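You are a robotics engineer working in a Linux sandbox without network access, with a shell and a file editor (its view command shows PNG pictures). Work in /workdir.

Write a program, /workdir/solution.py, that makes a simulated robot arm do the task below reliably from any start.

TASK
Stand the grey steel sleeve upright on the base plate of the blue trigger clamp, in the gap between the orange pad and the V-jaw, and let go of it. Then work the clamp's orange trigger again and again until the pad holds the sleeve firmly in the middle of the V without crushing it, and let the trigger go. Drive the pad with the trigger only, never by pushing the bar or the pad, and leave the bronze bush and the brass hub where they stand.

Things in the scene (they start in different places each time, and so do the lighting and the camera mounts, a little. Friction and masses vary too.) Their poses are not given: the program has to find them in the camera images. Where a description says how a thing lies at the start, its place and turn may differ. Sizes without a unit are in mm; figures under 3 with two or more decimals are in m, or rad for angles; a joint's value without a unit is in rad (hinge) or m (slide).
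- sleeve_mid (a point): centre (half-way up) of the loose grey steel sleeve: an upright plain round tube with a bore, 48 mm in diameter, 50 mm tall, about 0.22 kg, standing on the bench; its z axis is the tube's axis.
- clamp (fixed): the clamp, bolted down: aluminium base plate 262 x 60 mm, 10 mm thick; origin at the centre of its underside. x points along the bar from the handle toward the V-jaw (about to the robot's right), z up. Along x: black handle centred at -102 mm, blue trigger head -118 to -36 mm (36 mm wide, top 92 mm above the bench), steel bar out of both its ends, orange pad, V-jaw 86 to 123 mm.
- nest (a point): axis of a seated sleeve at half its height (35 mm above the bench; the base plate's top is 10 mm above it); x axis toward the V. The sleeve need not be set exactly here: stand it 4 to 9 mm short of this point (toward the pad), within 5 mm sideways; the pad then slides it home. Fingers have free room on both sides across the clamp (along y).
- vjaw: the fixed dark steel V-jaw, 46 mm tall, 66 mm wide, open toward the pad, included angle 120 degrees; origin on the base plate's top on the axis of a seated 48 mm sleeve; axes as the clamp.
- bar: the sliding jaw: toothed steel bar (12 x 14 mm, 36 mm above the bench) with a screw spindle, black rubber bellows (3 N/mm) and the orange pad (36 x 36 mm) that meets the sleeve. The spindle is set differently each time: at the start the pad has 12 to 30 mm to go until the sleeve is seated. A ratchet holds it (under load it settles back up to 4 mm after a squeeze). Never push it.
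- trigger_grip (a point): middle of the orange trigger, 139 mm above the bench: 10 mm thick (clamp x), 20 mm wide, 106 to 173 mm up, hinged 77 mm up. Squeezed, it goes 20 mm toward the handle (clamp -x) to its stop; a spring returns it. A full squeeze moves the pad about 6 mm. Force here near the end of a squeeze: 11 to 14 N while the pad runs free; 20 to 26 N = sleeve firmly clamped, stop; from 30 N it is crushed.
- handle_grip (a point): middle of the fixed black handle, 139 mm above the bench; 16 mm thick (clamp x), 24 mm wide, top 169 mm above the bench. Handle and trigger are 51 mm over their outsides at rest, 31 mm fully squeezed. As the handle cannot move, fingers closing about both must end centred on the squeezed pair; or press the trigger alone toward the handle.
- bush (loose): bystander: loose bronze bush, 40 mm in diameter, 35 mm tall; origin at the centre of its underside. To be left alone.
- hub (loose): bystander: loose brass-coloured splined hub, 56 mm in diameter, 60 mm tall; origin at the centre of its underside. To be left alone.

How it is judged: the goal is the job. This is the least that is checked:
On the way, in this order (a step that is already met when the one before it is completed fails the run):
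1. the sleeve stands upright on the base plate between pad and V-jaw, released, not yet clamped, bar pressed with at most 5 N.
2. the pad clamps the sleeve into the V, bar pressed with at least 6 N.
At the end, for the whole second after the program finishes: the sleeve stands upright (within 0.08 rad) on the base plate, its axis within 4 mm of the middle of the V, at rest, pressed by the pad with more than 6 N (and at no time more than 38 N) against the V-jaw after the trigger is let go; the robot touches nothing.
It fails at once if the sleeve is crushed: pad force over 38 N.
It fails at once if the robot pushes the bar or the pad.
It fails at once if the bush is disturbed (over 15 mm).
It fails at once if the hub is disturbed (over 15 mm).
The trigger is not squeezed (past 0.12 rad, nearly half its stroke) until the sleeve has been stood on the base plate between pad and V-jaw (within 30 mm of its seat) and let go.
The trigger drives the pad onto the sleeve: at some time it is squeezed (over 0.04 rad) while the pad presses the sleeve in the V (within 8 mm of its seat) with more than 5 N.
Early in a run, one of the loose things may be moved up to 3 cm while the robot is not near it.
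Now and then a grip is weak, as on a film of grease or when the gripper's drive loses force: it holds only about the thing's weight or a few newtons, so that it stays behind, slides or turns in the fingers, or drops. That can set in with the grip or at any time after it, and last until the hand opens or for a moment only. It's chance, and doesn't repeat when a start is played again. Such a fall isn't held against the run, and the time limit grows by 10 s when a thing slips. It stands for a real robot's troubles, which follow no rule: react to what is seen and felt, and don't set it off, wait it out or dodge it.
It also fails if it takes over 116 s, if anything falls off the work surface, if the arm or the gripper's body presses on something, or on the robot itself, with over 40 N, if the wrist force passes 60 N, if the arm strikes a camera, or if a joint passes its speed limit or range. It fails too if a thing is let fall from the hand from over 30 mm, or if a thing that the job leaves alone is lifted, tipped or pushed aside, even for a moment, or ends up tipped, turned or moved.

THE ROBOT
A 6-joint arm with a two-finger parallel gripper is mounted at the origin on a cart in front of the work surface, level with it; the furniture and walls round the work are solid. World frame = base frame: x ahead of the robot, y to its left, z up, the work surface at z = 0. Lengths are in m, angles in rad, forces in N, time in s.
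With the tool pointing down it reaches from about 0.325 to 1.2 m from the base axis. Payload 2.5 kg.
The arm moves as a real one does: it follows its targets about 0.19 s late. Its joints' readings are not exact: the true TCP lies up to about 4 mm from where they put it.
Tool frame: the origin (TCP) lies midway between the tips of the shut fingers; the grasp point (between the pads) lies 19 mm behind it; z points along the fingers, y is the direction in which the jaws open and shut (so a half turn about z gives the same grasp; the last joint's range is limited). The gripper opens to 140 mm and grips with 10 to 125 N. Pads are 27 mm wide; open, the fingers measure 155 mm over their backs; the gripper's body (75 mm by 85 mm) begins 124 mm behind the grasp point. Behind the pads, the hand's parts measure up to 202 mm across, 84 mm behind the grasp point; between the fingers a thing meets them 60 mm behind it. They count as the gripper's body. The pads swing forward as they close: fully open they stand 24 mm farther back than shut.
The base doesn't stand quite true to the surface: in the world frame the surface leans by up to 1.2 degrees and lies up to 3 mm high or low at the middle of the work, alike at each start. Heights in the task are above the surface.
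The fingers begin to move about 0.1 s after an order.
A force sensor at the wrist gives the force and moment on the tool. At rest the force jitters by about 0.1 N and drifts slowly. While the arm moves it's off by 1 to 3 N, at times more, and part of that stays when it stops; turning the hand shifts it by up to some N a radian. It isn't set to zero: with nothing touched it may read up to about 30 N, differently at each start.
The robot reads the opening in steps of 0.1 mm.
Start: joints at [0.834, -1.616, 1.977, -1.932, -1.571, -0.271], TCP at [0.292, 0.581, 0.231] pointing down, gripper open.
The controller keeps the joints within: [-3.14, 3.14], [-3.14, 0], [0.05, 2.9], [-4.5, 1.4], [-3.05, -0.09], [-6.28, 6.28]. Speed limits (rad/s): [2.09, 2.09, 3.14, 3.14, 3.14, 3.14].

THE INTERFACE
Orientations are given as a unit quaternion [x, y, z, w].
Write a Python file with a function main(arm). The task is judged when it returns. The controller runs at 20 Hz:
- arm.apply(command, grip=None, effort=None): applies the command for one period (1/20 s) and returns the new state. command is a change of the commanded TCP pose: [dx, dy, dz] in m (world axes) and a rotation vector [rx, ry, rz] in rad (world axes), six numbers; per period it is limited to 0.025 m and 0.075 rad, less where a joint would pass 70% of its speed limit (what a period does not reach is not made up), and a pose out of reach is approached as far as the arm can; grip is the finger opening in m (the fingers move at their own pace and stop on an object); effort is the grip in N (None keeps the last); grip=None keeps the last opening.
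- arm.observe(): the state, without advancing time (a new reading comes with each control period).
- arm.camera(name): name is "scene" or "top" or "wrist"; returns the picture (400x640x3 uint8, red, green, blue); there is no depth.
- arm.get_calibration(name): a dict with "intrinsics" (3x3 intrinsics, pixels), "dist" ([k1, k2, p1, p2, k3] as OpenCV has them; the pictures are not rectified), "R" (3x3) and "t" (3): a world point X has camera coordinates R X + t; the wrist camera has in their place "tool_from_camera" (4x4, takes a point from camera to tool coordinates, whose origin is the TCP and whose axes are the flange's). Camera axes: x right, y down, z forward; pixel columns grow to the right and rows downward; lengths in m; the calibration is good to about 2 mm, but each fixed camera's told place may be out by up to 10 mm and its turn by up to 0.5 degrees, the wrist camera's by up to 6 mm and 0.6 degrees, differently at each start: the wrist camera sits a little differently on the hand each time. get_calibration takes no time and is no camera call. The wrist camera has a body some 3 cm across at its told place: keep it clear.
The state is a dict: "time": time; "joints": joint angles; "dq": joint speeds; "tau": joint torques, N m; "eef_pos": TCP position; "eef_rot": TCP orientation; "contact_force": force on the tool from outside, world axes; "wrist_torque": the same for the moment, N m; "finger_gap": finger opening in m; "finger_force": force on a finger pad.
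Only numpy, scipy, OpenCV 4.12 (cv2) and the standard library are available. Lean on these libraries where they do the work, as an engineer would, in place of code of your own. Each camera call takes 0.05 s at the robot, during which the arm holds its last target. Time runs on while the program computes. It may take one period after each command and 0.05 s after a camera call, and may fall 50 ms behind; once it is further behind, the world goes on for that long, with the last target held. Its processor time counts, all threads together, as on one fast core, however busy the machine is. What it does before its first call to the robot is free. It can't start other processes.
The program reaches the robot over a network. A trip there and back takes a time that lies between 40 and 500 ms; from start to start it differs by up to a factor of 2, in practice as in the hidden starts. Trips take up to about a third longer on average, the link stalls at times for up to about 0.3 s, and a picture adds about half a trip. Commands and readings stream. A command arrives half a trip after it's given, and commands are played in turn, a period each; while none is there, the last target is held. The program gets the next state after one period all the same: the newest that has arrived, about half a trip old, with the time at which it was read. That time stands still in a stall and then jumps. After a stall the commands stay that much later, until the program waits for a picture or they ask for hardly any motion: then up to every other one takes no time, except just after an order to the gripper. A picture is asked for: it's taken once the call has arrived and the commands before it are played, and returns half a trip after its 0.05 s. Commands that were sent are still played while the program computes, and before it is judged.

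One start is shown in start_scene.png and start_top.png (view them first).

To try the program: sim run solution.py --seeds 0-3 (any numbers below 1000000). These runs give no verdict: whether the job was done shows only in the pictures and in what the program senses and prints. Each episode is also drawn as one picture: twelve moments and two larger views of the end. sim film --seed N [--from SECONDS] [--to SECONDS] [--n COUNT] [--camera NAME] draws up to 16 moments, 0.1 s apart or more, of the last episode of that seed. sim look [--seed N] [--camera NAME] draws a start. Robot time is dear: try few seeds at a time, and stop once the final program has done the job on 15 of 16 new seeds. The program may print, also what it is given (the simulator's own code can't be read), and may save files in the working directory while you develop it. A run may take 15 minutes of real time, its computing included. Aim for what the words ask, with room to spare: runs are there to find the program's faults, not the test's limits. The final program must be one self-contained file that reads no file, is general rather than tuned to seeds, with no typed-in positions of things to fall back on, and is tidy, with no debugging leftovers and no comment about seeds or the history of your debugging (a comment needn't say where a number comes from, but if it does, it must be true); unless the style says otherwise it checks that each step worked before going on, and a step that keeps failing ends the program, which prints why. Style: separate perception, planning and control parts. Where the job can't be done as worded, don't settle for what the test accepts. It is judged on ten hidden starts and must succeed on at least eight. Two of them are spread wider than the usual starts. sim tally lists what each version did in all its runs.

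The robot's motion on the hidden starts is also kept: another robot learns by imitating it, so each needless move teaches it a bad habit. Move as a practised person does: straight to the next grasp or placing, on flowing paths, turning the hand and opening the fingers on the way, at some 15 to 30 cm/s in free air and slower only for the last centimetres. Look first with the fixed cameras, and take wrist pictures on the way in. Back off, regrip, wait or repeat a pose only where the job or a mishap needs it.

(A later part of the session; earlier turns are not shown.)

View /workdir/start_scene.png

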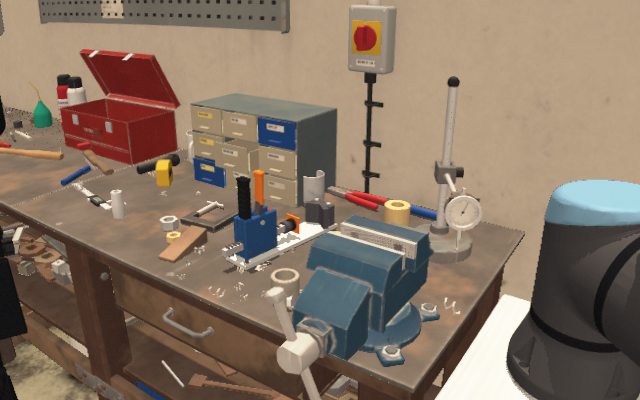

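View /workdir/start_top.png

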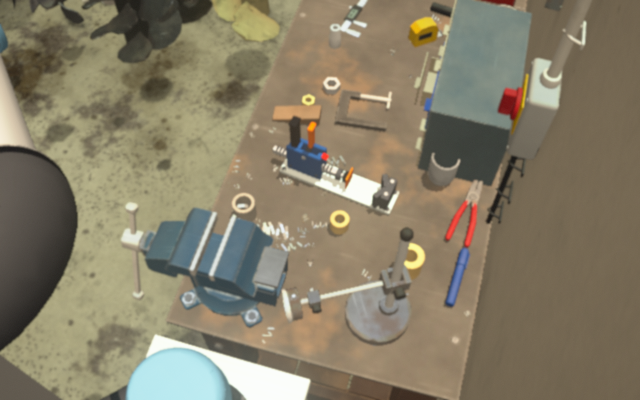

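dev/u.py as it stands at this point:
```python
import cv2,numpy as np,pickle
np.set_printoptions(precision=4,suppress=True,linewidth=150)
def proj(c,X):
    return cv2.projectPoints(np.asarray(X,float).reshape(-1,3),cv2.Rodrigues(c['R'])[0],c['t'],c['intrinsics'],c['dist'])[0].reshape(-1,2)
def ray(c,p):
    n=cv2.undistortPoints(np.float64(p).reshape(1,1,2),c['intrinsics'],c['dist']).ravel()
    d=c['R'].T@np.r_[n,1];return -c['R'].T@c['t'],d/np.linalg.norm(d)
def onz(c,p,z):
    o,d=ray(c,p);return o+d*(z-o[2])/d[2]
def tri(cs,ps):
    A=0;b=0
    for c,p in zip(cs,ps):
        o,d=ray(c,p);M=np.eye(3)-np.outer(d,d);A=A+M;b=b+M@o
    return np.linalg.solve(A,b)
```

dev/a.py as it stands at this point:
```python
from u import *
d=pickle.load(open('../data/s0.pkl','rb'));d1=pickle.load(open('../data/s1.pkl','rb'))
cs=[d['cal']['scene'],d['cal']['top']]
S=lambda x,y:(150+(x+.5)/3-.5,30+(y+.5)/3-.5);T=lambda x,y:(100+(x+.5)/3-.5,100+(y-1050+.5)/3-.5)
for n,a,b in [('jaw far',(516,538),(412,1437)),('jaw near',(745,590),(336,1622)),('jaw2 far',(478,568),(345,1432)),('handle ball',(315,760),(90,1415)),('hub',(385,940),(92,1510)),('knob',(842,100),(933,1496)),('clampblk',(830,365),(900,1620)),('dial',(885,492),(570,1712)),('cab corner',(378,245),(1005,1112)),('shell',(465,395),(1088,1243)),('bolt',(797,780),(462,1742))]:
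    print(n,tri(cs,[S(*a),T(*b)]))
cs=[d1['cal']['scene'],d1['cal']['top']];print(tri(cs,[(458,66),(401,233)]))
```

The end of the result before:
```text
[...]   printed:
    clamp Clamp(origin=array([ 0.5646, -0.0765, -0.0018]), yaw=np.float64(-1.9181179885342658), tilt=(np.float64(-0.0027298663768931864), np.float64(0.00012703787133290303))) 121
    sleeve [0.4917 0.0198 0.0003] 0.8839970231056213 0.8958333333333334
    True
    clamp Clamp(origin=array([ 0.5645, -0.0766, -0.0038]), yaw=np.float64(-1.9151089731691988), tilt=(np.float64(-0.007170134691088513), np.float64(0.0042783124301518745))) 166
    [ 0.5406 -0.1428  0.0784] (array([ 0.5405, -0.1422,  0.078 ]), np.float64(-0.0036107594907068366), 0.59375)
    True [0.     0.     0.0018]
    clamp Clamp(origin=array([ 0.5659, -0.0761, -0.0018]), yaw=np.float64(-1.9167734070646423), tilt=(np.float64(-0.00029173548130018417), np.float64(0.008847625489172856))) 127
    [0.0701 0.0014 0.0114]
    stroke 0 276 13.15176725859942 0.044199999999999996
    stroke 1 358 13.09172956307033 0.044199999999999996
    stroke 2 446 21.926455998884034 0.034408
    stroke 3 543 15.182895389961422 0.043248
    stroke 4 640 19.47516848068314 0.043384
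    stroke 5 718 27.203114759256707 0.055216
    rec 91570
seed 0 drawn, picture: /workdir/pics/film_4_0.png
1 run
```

```bash
cd /workdir/dev; python3 -c "import matplotlib; print(matplotlib.__version__)"; cat > a.py <<'E'
from u import *
d=pickle.load(open('../data/r_91570.pkl','rb'));L=d['log']
ax=np.array([np.cos(-1.9168),np.sin(-1.9168),0]);ay=np.array([-ax[1],ax[0],0]);B=np.c_[ax,ay,[0,0,1]]
f0=L[232][3]['contact_force']
def show(a,b,st=1):
  for i in range(a,min(b,len(L)),st):
    c,g,e,s=L[i];print(i,'%.2f'%s['time'],None if g is None else round(g*1e3,1),'gap %.1f ff %.1f'%(s['finger_gap']*1e3,s['finger_force']),((s['contact_force']-f0)@B).round(1),((s['eef_pos']-[0.5659,-0.0761,0])@B*1e3).round(1))
print([(p[0],p[3]) for p in d['pics']])
show(76,96);print();show(135,172);print();show(238,280,1);print();show(400,460,2);show(590,642,2);show(675,800)
P=[p[1][...,::-1] for p in d['pics']][2:]
P+=[0*P[0]]*9
cv2.imwrite('m.png',np.vstack([np.hstack(P[i:i+3]) for i in(0,3,6)]))
cv2.imwrite('m2.png',np.vstack([cv2.resize(P[1][100:330,200:480],None,fx=4,fy=4,interpolation=2),cv2.resize(P[7][130:290,270:550],None,fx=4,fy=4,interpolation=2)]))
E
python3 a.py
```

View /workdir/dev/m.png

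View /workdir/dev/m2.png

View /workdir/pics/film_4_0.png

```text
[('top', 0), ('wrist', 0), ('wrist', 59), ('wrist', 127), ('wrist', 210), ('wrist', 292), ('wrist', 374), ('wrist', 462), ('wrist', 559), ('wrist', 656)]
76 4.86 None gap 76.0 ff 0.0 [-0.2 -0.1 -0.8] [ -66.1 -102.4   75.7]
77 4.90 None gap 76.0 ff 0.0 [-0.4 -0.1 -0.4] [ -65.8 -102.4   70. ]
78 4.95 None gap 76.0 ff 0.0 [-0.8 -0.3 -0.6] [ -65.5 -102.3   63.7]
79 5.01 None gap 76.0 ff 0.0 [-0.4  0.  -0.6] [ -65.3 -102.3   57.3]
80 5.06 None gap 76.0 ff 0.0 [-0.2 -0.4 -0.9] [ -65.2 -102.3   52.5]
81 5.11 None gap 76.0 ff 0.0 [-0.2 -1.  -0.8] [ -65.2 -102.4   48.3]
82 5.16 None gap 76.0 ff 0.0 [ 0.  -1.  -1.1] [ -65.1 -102.4   44.7]
83 5.20 30.0 gap 76.0 ff 0.0 [-0.1 -0.5 -0.7] [ -65.1 -102.4   42.1]
84 5.25 None gap 76.0 ff 0.0 [ 0.2 -0.3 -0.2] [ -65.1 -102.4   39.3]
85 5.31 None gap 76.0 ff 0.0 [-0.4 -0.3 -0.8] [ -65.1 -102.4   36.5]
86 5.36 None gap 76.0 ff 0.0 [-0.7 -0.6 -0.1] [ -65.1 -102.4   34.7]
87 5.41 None gap 76.0 ff 0.0 [-0.8 -0.8 -0.7] [ -65.1 -102.4   33.1]
88 5.46 None gap 75.1 ff 0.0 [-0.3 -0.6 -0.4] [ -65.1 -102.4   32.1]
89 5.51 None gap 64.1 ff 0.0 [-0.4 -0.5 -0.3] [ -65.1 -102.4   31.4]
90 5.55 None gap 53.7 ff 0.0 [-0.5 -0.4 -0. ] [ -65.1 -102.4   31. ]
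91 5.61 None gap 46.2 ff 25.8 [-0.7 -1.7  6.5] [ -65.1 -102.2   30.8]
92 5.66 None gap 46.2 ff 25.9 [-0.7 -1.8  7.3] [ -65.1 -102.1   30.8]
93 5.71 None gap 46.2 ff 25.9 [-0.5 -1.9  8.1] [ -65.1 -101.9   30.8]
94 5.75 None gap 46.2 ff 25.9 [-0.5 -2.   8.3] [ -65.1 -101.9   30.8]
95 5.78 None gap 46.2 ff 25.9 [-0.5 -2.   8.8] [ -65.1 -101.9   30.8]

135 8.09 None gap 46.2 ff 25.2 [-0.8 -1.  -1.3] [ 71.3  -1.2 106.2]
136 8.17 None gap 46.2 ff 25.2 [-0.4 -1.3 -1.1] [ 71.3  -1.  102.1]
137 8.22 None gap 46.2 ff 25.2 [-0.6 -1.3 -1.1] [71.3 -1.  97.7]
138 8.28 None gap 46.2 ff 25.2 [-0.7 -0.7 -1.9] [71.4 -1.  91.4]
139 8.32 None gap 46.2 ff 25.2 [ 0.3 -0.5 -1.9] [71.3 -1.1 85.2]
140 8.38 None gap 46.2 ff 25.2 [ 0.  -0.8 -2.6] [71.3 -1.1 79.1]
141 8.42 None gap 46.2 ff 25.2 [-0.4 -1.  -2.2] [71.4 -1.1 74.3]
142 8.46 None gap 46.2 ff 25.2 [-0.6 -1.2 -2.4] [71.4 -1.1 69.7]
143 8.49 None gap 46.2 ff 25.2 [-0.6 -1.  -2.4] [71.3 -1.2 66.3]
144 8.57 None gap 46.2 ff 25.2 [-0.4 -0.7 -3. ] [71.3 -1.3 58.8]
145 8.62 None gap 46.2 ff 25.2 [ 0.1 -0.7 -3. ] [71.3 -1.3 55.7]
146 8.66 None gap 46.2 ff 25.2 [ 0.1 -0.7 -3. ] [71.3 -1.3 53. ]
147 8.72 None gap 46.2 ff 25.2 [-0.4 -0.8 -2. ] [71.3 -1.3 49.8]
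148 8.77 None gap 46.2 ff 25.2 [-0.7 -0.4 -2.6] [71.3 -1.3 47.4]
149 8.82 None gap 46.2 ff 25.2 [-0.6 -1.  -3. ] [71.4 -1.3 44.9]
150 8.88 None gap 46.2 ff 25.2 [-0.4 -0.9 -2.9] [71.3 -1.3 43.2]
151 8.90 None gap 46.2 ff 26.2 [-1.7 -2.9  7.7] [71.3 -1.3 42.5]
152 8.97 62.0 gap 46.2 ff 26.9 [-0.8 -3.5 18.6] [71.6 -0.3 41.9]
153 9.03 None gap 46.2 ff 27.2 [-1.  -3.6 18.3] [71.6  0.  41.5]
154 9.06 None gap 46.2 ff 27.4 [-0.9 -3.7 17.8] [71.7  0.1 41.2]
155 9.12 None gap 46.2 ff 27.8 [-0.9 -3.7 18.5] [71.7  0.2 40.7]
156 9.18 None gap 46.2 ff 28.0 [-0.9 -3.5 19.4] [71.7  0.2 40.4]
157 9.22 None gap 47.2 ff 13.4 [-0.   0.4  5. ] [71.7  0.2 40.1]
158 9.26 None gap 54.1 ff 0.0 [-0.6 -1.2 -0.2] [71.6 -0.3 39.5]
159 9.32 None gap 61.9 ff 0.0 [-0.7 -1.  -0.2] [71.4 -1.  38.8]
160 9.37 None gap 62.0 ff 0.0 [-0.6 -0.7 -0.2] [71.4 -1.1 38.6]
161 9.43 None gap 62.0 ff 0.0 [-0.6 -0.9  0. ] [71.4 -1.1 38.5]
162 9.45 62.0 gap 62.0 ff 0.0 [-0.6 -0.8 -0.1] [71.4 -1.1 38.5]
163 9.53 62.0 gap 62.0 ff 0.0 [-0.6 -0.8 -0.1] [71.4 -1.1 38.5]
164 9.56 62.0 gap 62.0 ff 0.0 [-0.8 -0.8  0. ] [71.4 -1.1 38.5]
165 9.61 62.1 gap 62.0 ff 0.0 [-0.6 -0.7 -0.1] [71.4 -1.1 38.5]
166 9.68 62.3 gap 62.0 ff 0.0 [-0.3 -0.8 -0.3] [71.4 -1.2 38.9]
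167 9.72 62.6 gap 62.0 ff 0.0 [-0.5 -1.  -1.1] [71.4 -1.2 39.9]
168 9.78 63.2 gap 62.0 ff 0.0 [-0.5 -1.  -0.9] [71.4 -1.3 41.8]
169 9.82 64.1 gap 62.0 ff 0.0 [-0.6 -0.7 -1.4] [71.3 -1.3 44.3]
170 9.87 65.2 gap 62.0 ff 0.0 [-0.4 -1.1 -1.4] [71.2 -1.3 48.7]
171 9.90 66.5 gap 62.2 ff 0.0 [-0.6 -1.6 -1.6] [71.2 -1.3 52.5]

238 13.57 79.0 gap 88.0 ff 0.0 [-0.   0.1 -0.2] [-99.   -1.9 132.5]
239 13.64 77.5 gap 86.5 ff 0.0 [-0.   0.1 -0.2] [-99.   -1.9 132.5]
240 13.71 76.0 gap 84.0 ff 0.0 [-0.1  0.1  0. ] [-99.   -1.9 132.5]
241 13.76 74.5 gap 82.6 ff 0.0 [-0.2 -0.  -0.1] [-99.   -1.9 132.5]
242 13.81 73.0 gap 81.1 ff 2.4 [ 5.4 -1.4  3.5] [-99.   -1.9 132.5]
243 13.86 71.5 gap 79.6 ff 1.8 [ 5.8 -1.2  3.2] [-98.8  -1.8 132.6]
244 13.91 70.0 gap 78.1 ff 2.0 [ 5.4 -0.9  3.8] [-98.8  -1.8 132.6]
245 13.93 68.5 gap 77.8 ff 2.0 [ 3.1 -0.5  3.3] [-98.8  -1.7 132.7]
246 13.97 67.0 gap 76.3 ff 2.4 [ 4.6 -1.2  4.2] [-98.6  -1.7 132.7]
247 14.06 65.5 gap 73.6 ff 3.1 [ 7.  -1.   5.5] [-98.7  -1.6 132.8]
248 14.10 64.0 gap 72.5 ff 4.5 [10.  -0.9  7.6] [-98.7  -1.6 132.8]
249 14.14 62.5 gap 71.7 ff 1.9 [3.8 0.1 3.1] [-98.6  -1.6 132.8]
250 14.20 61.0 gap 69.5 ff 4.1 [ 8.8 -0.2  6.5] [-98.6  -1.5 132.8]
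251 14.25 59.5 gap 68.0 ff 4.3 [ 8.7 -0.4  7. ] [-98.7  -1.5 132.9]
252 14.30 58.0 gap 66.6 ff 6.0 [11.4 -2.  10.6] [-98.5  -1.5 132.9]
253 14.36 56.5 gap 64.7 ff 6.8 [13.  -3.1 12.7] [-98.4  -1.4 133. ]
254 14.41 55.0 gap 63.2 ff 6.6 [12.3 -2.7 12.6] [-98.3  -1.3 133.1]
255 14.46 53.5 gap 61.7 ff 5.9 [10.9 -1.7 11.4] [-98.4  -1.3 133.1]
256 14.51 52.0 gap 60.2 ff 5.9 [10.3 -1.5 11.9] [-98.4  -1.3 133.1]
257 14.56 50.5 gap 58.8 ff 6.2 [10.9 -1.7 12.5] [-98.4  -1.2 133.2]
258 14.61 49.0 gap 57.3 ff 6.5 [11.6 -2.  13.8] [-98.4  -1.2 133.2]
259 14.64 47.5 gap 56.7 ff 3.5 [ 6.  -0.1  7. ] [-98.4  -1.2 133.2]
260 14.69 46.0 gap 55.2 ff 4.2 [ 6.7 -0.4  8.5] [-98.4  -1.1 133.3]
261 14.74 44.5 gap 53.7 ff 4.0 [ 6.6 -0.4  8.2] [-98.4  -1.1 133.4]
262 14.78 44.0 gap 52.2 ff 4.4 [ 6.9 -1.   9.6] [-98.4  -1.  133.4]
263 14.86 None gap 49.8 ff 7.1 [11.7 -1.1 14.5] [-98.4  -1.  133.4]
264 14.90 None gap 48.6 ff 6.6 [10.4 -0.8 13.1] [-98.4  -1.  133.4]
265 14.94 None gap 47.7 ff 4.2 [ 6.6 -0.3  9.3] [-98.4  -1.  133.5]
266 15.01 None gap 45.2 ff 7.0 [10.9 -0.5 14. ] [-98.5  -1.  133.4]
267 15.05 None gap 44.5 ff 4.9 [ 7.1 -0.1 11.1] [-98.4  -0.9 133.5]
268 15.10 None gap 44.2 ff 4.0 [5.3 0.5 9.4] [-98.5  -0.9 133.4]
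269 15.16 None gap 44.2 ff 4.2 [5.9 0.5 9.7] [-98.6  -1.  133.4]
270 15.19 None gap 44.2 ff 4.2 [5.6 0.5 9.8] [-98.6  -1.  133.4]
271 15.24 None gap 44.2 ff 4.2 [5.7 0.6 9.8] [-98.6  -1.  133.4]
272 15.31 None gap 44.2 ff 4.2 [5.8 0.5 9.8] [-98.6  -1.  133.4]
273 15.36 None gap 44.2 ff 4.2 [5.9 0.6 9.8] [-98.6  -1.  133.4]
274 15.41 None gap 44.2 ff 4.2 [ 5.9  0.6 10. ] [-98.6  -1.  133.4]
275 15.45 None gap 44.2 ff 4.2 [5.7 0.6 9.9] [-98.6  -1.  133.4]
276 15.51 88.0 gap 44.2 ff 4.2 [5.9 0.5 9.7] [-98.6  -1.  133.4]
277 15.55 None gap 44.2 ff 4.2 [6.  0.6 9.7] [-98.6  -1.  133.4]
278 15.61 None gap 44.2 ff 4.2 [6.  0.4 9.7] [-98.6  -1.  133.4]
279 15.64 None gap 44.2 ff 4.2 [5.9 0.5 9.8] [-98.6  -1.  133.4]

400 22.35 82.0 gap 88.0 ff 0.0 [-0.4 -0.  -0.2] [-99.   -1.9 132.5]
402 22.45 79.0 gap 88.0 ff 0.0 [-0.2  0.1 -0.1] [-99.   -1.9 132.5]
404 22.53 76.0 gap 88.0 ff 0.0 [-0.2  0.1 -0.1] [-99.   -1.9 132.5]
406 22.63 73.0 gap 85.0 ff 0.0 [-0.2  0.1 -0.2] [-99.   -1.9 132.5]
408 22.75 70.0 gap 81.1 ff 2.4 [ 5.3 -1.2  3.5] [-98.9  -1.9 132.5]
410 22.82 67.0 gap 79.2 ff 0.5 [-0.2 -0.1  0.2] [-98.8  -1.8 132.6]
412 22.95 64.0 gap 75.1 ff 2.3 [ 6.5 -1.1  4.4] [-98.8  -1.7 132.7]
414 23.05 61.0 gap 72.1 ff 2.5 [ 7.  -1.2  5. ] [-98.8  -1.7 132.6]
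416 23.15 58.0 gap 69.1 ff 2.8 [ 7.  -1.2  5.1] [-98.8  -1.7 132.6]
418 23.23 55.0 gap 67.0 ff 1.2 [1.9 0.  2.3] [-98.7  -1.6 132.8]
420 23.35 52.0 gap 63.2 ff 7.2 [13.4 -4.3 13.6] [-98.3  -1.5 133. ]
422 23.44 49.0 gap 60.5 ff 5.2 [ 8.8 -1.2 10.1] [-98.4  -1.4 133.1]
424 23.53 46.0 gap 58.2 ff 3.7 [ 6.  -1.   7.5] [-98.4  -1.3 133.2]
426 23.65 43.0 gap 54.3 ff 7.0 [12.  -2.6 15.2] [-98.4  -1.2 133.3]
428 23.74 40.0 gap 51.5 ff 6.1 [ 9.6 -0.7 12.1] [-98.4  -1.1 133.3]
430 23.81 37.0 gap 49.5 ff 6.3 [10.2 -2.  14. ] [-98.4  -1.  133.4]
432 23.93 34.0 gap 46.2 ff 3.8 [5.3 0.3 8.1] [-98.4  -1.  133.5]
434 24.02 None gap 43.4 ff 5.8 [ 8.3 -2.  13. ] [-98.4  -0.9 133.5]
436 24.06 None gap 42.0 ff 6.4 [ 9.5 -2.  14.4] [-98.4  -0.9 133.5]
438 24.06 None gap 42.0 ff 6.4 [ 9.5 -2.  14.4] [-98.4  -0.9 133.5]
440 24.32 None gap 34.5 ff 13.3 [21.1 -5.9 20.4] [-97.7  -0.8 133.7]
442 24.44 None gap 34.4 ff 12.8 [20.  -5.2 19.7] [-97.6  -0.8 133.7]
444 24.50 None gap 34.4 ff 12.7 [20.1 -5.1 19.6] [-97.6  -0.8 133.7]
446 24.65 88.0 gap 34.4 ff 12.7 [20.  -5.3 19.7] [-97.6  -0.8 133.7]
448 24.75 None gap 34.4 ff 12.7 [20.  -5.2 19.7] [-97.6  -0.8 133.7]
450 24.84 None gap 34.4 ff 12.7 [19.8 -5.  19.8] [-97.6  -0.8 133.7]
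452 24.95 None gap 34.4 ff 12.7 [20.  -5.  19.5] [-97.6  -0.8 133.7]
454 25.02 None gap 42.3 ff 0.0 [-0.3 -0.  -0.6] [-98.3  -1.1 133.4]
456 25.14 None gap 71.4 ff 0.0 [ 0.  -0.   0.1] [-99.   -1.9 132.6]
458 25.23 None gap 87.6 ff 0.0 [-0.2  0.1 -0.1] [-99.   -1.9 132.5]
590 32.63 79.0 gap 84.0 ff 0.0 [-0.1  0.3 -0.2] [-99.   -1.9 132.5]
592 32.73 77.0 gap 82.6 ff 0.0 [-0.   0.1 -0.1] [-99.   -1.9 132.5]
594 32.83 75.0 gap 81.1 ff 1.0 [ 2.1 -0.5  1.5] [-98.9  -1.8 132.5]
596 32.92 73.0 gap 79.0 ff 1.1 [2.2 0.1 1.6] [-98.9  -1.8 132.6]
598 33.02 71.0 gap 77.1 ff 1.0 [1.8 0.5 1.3] [-98.9  -1.7 132.7]
600 33.13 69.0 gap 74.7 ff 2.5 [5.4 0.1 3.8] [-98.8  -1.7 132.7]
602 33.23 67.0 gap 72.8 ff 4.7 [10.  -1.6  8.1] [-98.7  -1.6 132.8]
604 33.33 65.0 gap 70.9 ff 6.4 [13.5 -3.3 11.2] [-98.4  -1.6 132.9]
606 33.42 63.0 gap 69.2 ff 4.1 [ 7.8 -1.4  7.2] [-98.4  -1.5 133. ]
608 33.53 61.0 gap 66.9 ff 7.0 [14.3 -2.6 12.4] [-98.3  -1.4 133. ]
610 33.63 59.0 gap 64.9 ff 8.7 [16.4 -4.5 16.7] [-98.1  -1.3 133.2]
612 33.73 57.0 gap 63.4 ff 7.8 [13.9 -5.  14.7] [-97.9  -1.2 133.3]
614 33.81 55.0 gap 61.5 ff 8.4 [15.  -5.  15.9] [-97.8  -1.1 133.4]
616 33.92 53.0 gap 59.4 ff 8.2 [14.7 -4.6 16.2] [-97.9  -1.  133.5]
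618 34.02 51.0 gap 57.4 ff 9.0 [15.3 -5.3 18. ] [-97.8  -0.9 133.7]
620 34.12 49.0 gap 55.4 ff 8.6 [14.5 -3.4 17.4] [-97.8  -0.8 133.8]
622 34.23 47.0 gap 53.4 ff 9.1 [15.1 -4.1 18.8] [-97.8  -0.7 133.8]
624 34.33 45.0 gap 51.4 ff 9.9 [15.9 -5.1 20.8] [-97.7  -0.6 133.9]
626 34.39 43.0 gap 49.8 ff 11.8 [19.2 -5.5 25.2] [-97.8  -0.6 134. ]
628 34.39 None gap 49.8 ff 11.8 [19.2 -5.5 25.2] [-97.8  -0.6 134. ]
630 34.62 None gap 45.4 ff 10.8 [16.2 -6.  23.8] [-97.7  -0.5 134.2]
632 34.73 None gap 45.4 ff 11.0 [16.2 -6.1 25.5] [-97.9  -0.5 134.2]
634 34.83 None gap 43.5 ff 12.1 [17.4 -8.3 28.6] [-97.7  -0.4 134.3]
636 34.93 None gap 43.4 ff 11.3 [16.  -6.5 26.6] [-97.9  -0.4 134.2]
638 35.03 None gap 43.4 ff 11.3 [16.1 -6.7 26.6] [-97.9  -0.4 134.2]
640 35.13 88.0 gap 43.4 ff 11.3 [16.  -6.5 26.6] [-97.9  -0.4 134.2]
675 37.21 None gap 88.0 ff 0.0 [-0.1  0.2 -0.1] [-99.   -1.9 132.5]
676 37.26 None gap 88.0 ff 0.0 [-0.2  0.1  0.2] [-99.   -1.9 132.5]
677 37.29 None gap 88.0 ff 0.0 [-0.1 -0.1  0.1] [-99.   -1.9 132.5]
678 37.36 None gap 88.0 ff 0.0 [-0.2  0.1 -0.1] [-99.   -1.9 132.5]
679 37.38 87.0 gap 88.0 ff 0.0 [-0.1  0.1  0. ] [-99.   -1.9 132.5]
680 37.46 86.0 gap 88.0 ff 0.0 [-0.1  0.1  0.2] [-99.   -1.9 132.5]
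681 37.48 85.0 gap 88.0 ff 0.0 [0. 0. 0.] [-99.   -1.9 132.5]
682 37.56 84.0 gap 88.0 ff 0.0 [-0.2 -0.   0.1] [-99.   -1.9 132.5]
683 37.61 83.0 gap 88.0 ff 0.0 [ 0.  -0.1  0. ] [-99.   -1.9 132.5]
684 37.65 82.0 gap 88.0 ff 0.0 [-0.1  0.   0.2] [-99.   -1.9 132.5]
685 37.71 81.0 gap 86.6 ff 0.0 [-0.1 -0.  -0. ] [-99.   -1.9 132.5]
686 37.75 80.0 gap 86.1 ff 0.0 [ 0.   0.2 -0. ] [-99.   -1.9 132.5]
687 37.77 79.0 gap 85.1 ff 0.0 [-0.1  0.  -0. ] [-99.   -1.9 132.5]
688 37.83 78.0 gap 84.0 ff 0.0 [-0.1  0.1  0.1] [-99.   -1.9 132.5]
689 37.89 77.0 gap 83.1 ff 0.0 [-0.2  0.1  0.2] [-99.   -1.9 132.5]
690 37.96 76.0 gap 81.6 ff 1.4 [ 1.3 -0.2  2. ] [-99.   -1.9 132.5]
691 38.00 75.0 gap 81.1 ff 1.0 [ 2.  -0.5  1.5] [-98.9  -1.9 132.5]
692 38.05 74.0 gap 80.1 ff 1.3 [ 2.6 -0.2  1.7] [-98.9  -1.8 132.6]
693 38.11 73.0 gap 78.6 ff 2.7 [ 6.7 -0.6  4.4] [-98.9  -1.8 132.6]
694 38.14 72.0 gap 78.1 ff 0.9 [1.5 0.  1.2] [-98.9  -1.7 132.6]
695 38.21 71.0 gap 76.7 ff 2.6 [ 6.1 -0.1  4. ] [-98.9  -1.7 132.7]
696 38.24 70.0 gap 76.0 ff 0.9 [1.5 0.4 1.2] [-98.9  -1.7 132.7]
697 38.31 69.0 gap 74.7 ff 3.0 [ 6.7 -0.2  4.7] [-98.8  -1.7 132.7]
698 38.36 68.0 gap 73.7 ff 4.4 [ 9.9 -1.6  7.3] [-98.7  -1.7 132.7]
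699 38.41 67.0 gap 72.8 ff 5.3 [11.8 -2.2  9.2] [-98.6  -1.6 132.8]
700 38.46 66.0 gap 71.8 ff 6.2 [13.5 -3.1 10.7] [-98.4  -1.6 132.8]
701 38.51 65.0 gap 70.9 ff 7.2 [15.6 -4.1 12.7] [-98.3  -1.5 132.9]
702 38.55 64.0 gap 70.3 ff 5.9 [11.6 -3.4  9.6] [-98.2  -1.5 133. ]
703 38.61 63.0 gap 69.0 ff 8.2 [17.3 -4.7 14.3] [-98.1  -1.4 133. ]
704 38.66 62.0 gap 67.9 ff 8.0 [16.9 -4.2 14.2] [-98.1  -1.4 133.1]
705 38.70 61.0 gap 67.3 ff 6.0 [11.5 -2.4 10.2] [-98.1  -1.3 133.1]
706 38.76 60.0 gap 66.0 ff 9.0 [18.3 -4.1 16.3] [-98.   -1.3 133.2]
707 38.80 59.0 gap 65.4 ff 7.7 [14.4 -4.2 13.7] [-97.9  -1.2 133.2]
708 38.85 58.0 gap 64.5 ff 8.6 [15.8 -4.9 15.1] [-97.8  -1.2 133.3]
709 38.90 57.0 gap 63.5 ff 9.4 [17.  -5.8 17.2] [-97.7  -1.2 133.4]
710 38.96 56.0 gap 62.0 ff 12.2 [21.9 -7.3 23.4] [-97.6  -1.1 133.5]
711 39.00 55.0 gap 61.5 ff 10.7 [19.5 -7.4 19.7] [-97.5  -1.1 133.6]
712 39.03 54.0 gap 60.7 ff 11.4 [20.7 -7.8 21. ] [-97.4  -1.  133.6]
713 39.11 53.0 gap 59.0 ff 12.1 [21.4 -6.2 22.7] [-97.5  -0.9 133.7]
714 39.16 52.0 gap 58.1 ff 12.3 [21.7 -6.2 23.3] [-97.5  -0.9 133.7]
715 39.21 51.0 gap 57.1 ff 12.8 [22.1 -7.5 25.3] [-97.5  -0.8 133.8]
716 39.25 50.0 gap 56.6 ff 11.7 [20.  -7.3 22.7] [-97.5  -0.8 133.9]
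717 39.31 49.0 gap 55.2 ff 15.7 [ 27.1 -10.4  30.8] [-97.3  -0.7 133.9]
718 39.36 88.0 gap 54.3 ff 17.3 [ 29.8 -12.3  34. ] [-97.1  -0.7 134. ]
719 39.41 None gap 53.3 ff 18.9 [ 32.6 -13.9  36.9] [-96.9  -0.7 134.1]
720 39.43 None gap 52.9 ff 18.1 [ 31.  -15.   35.8] [-96.8  -0.6 134.2]
Traceback (most recent call last):
  File "<string>", line 1, in <module>
    import matplotlib; print(matplotlib.__version__)
    ^^^^^^^^^^^^^^^^^
ModuleNotFoundError: No module named 'matplotlib'
```

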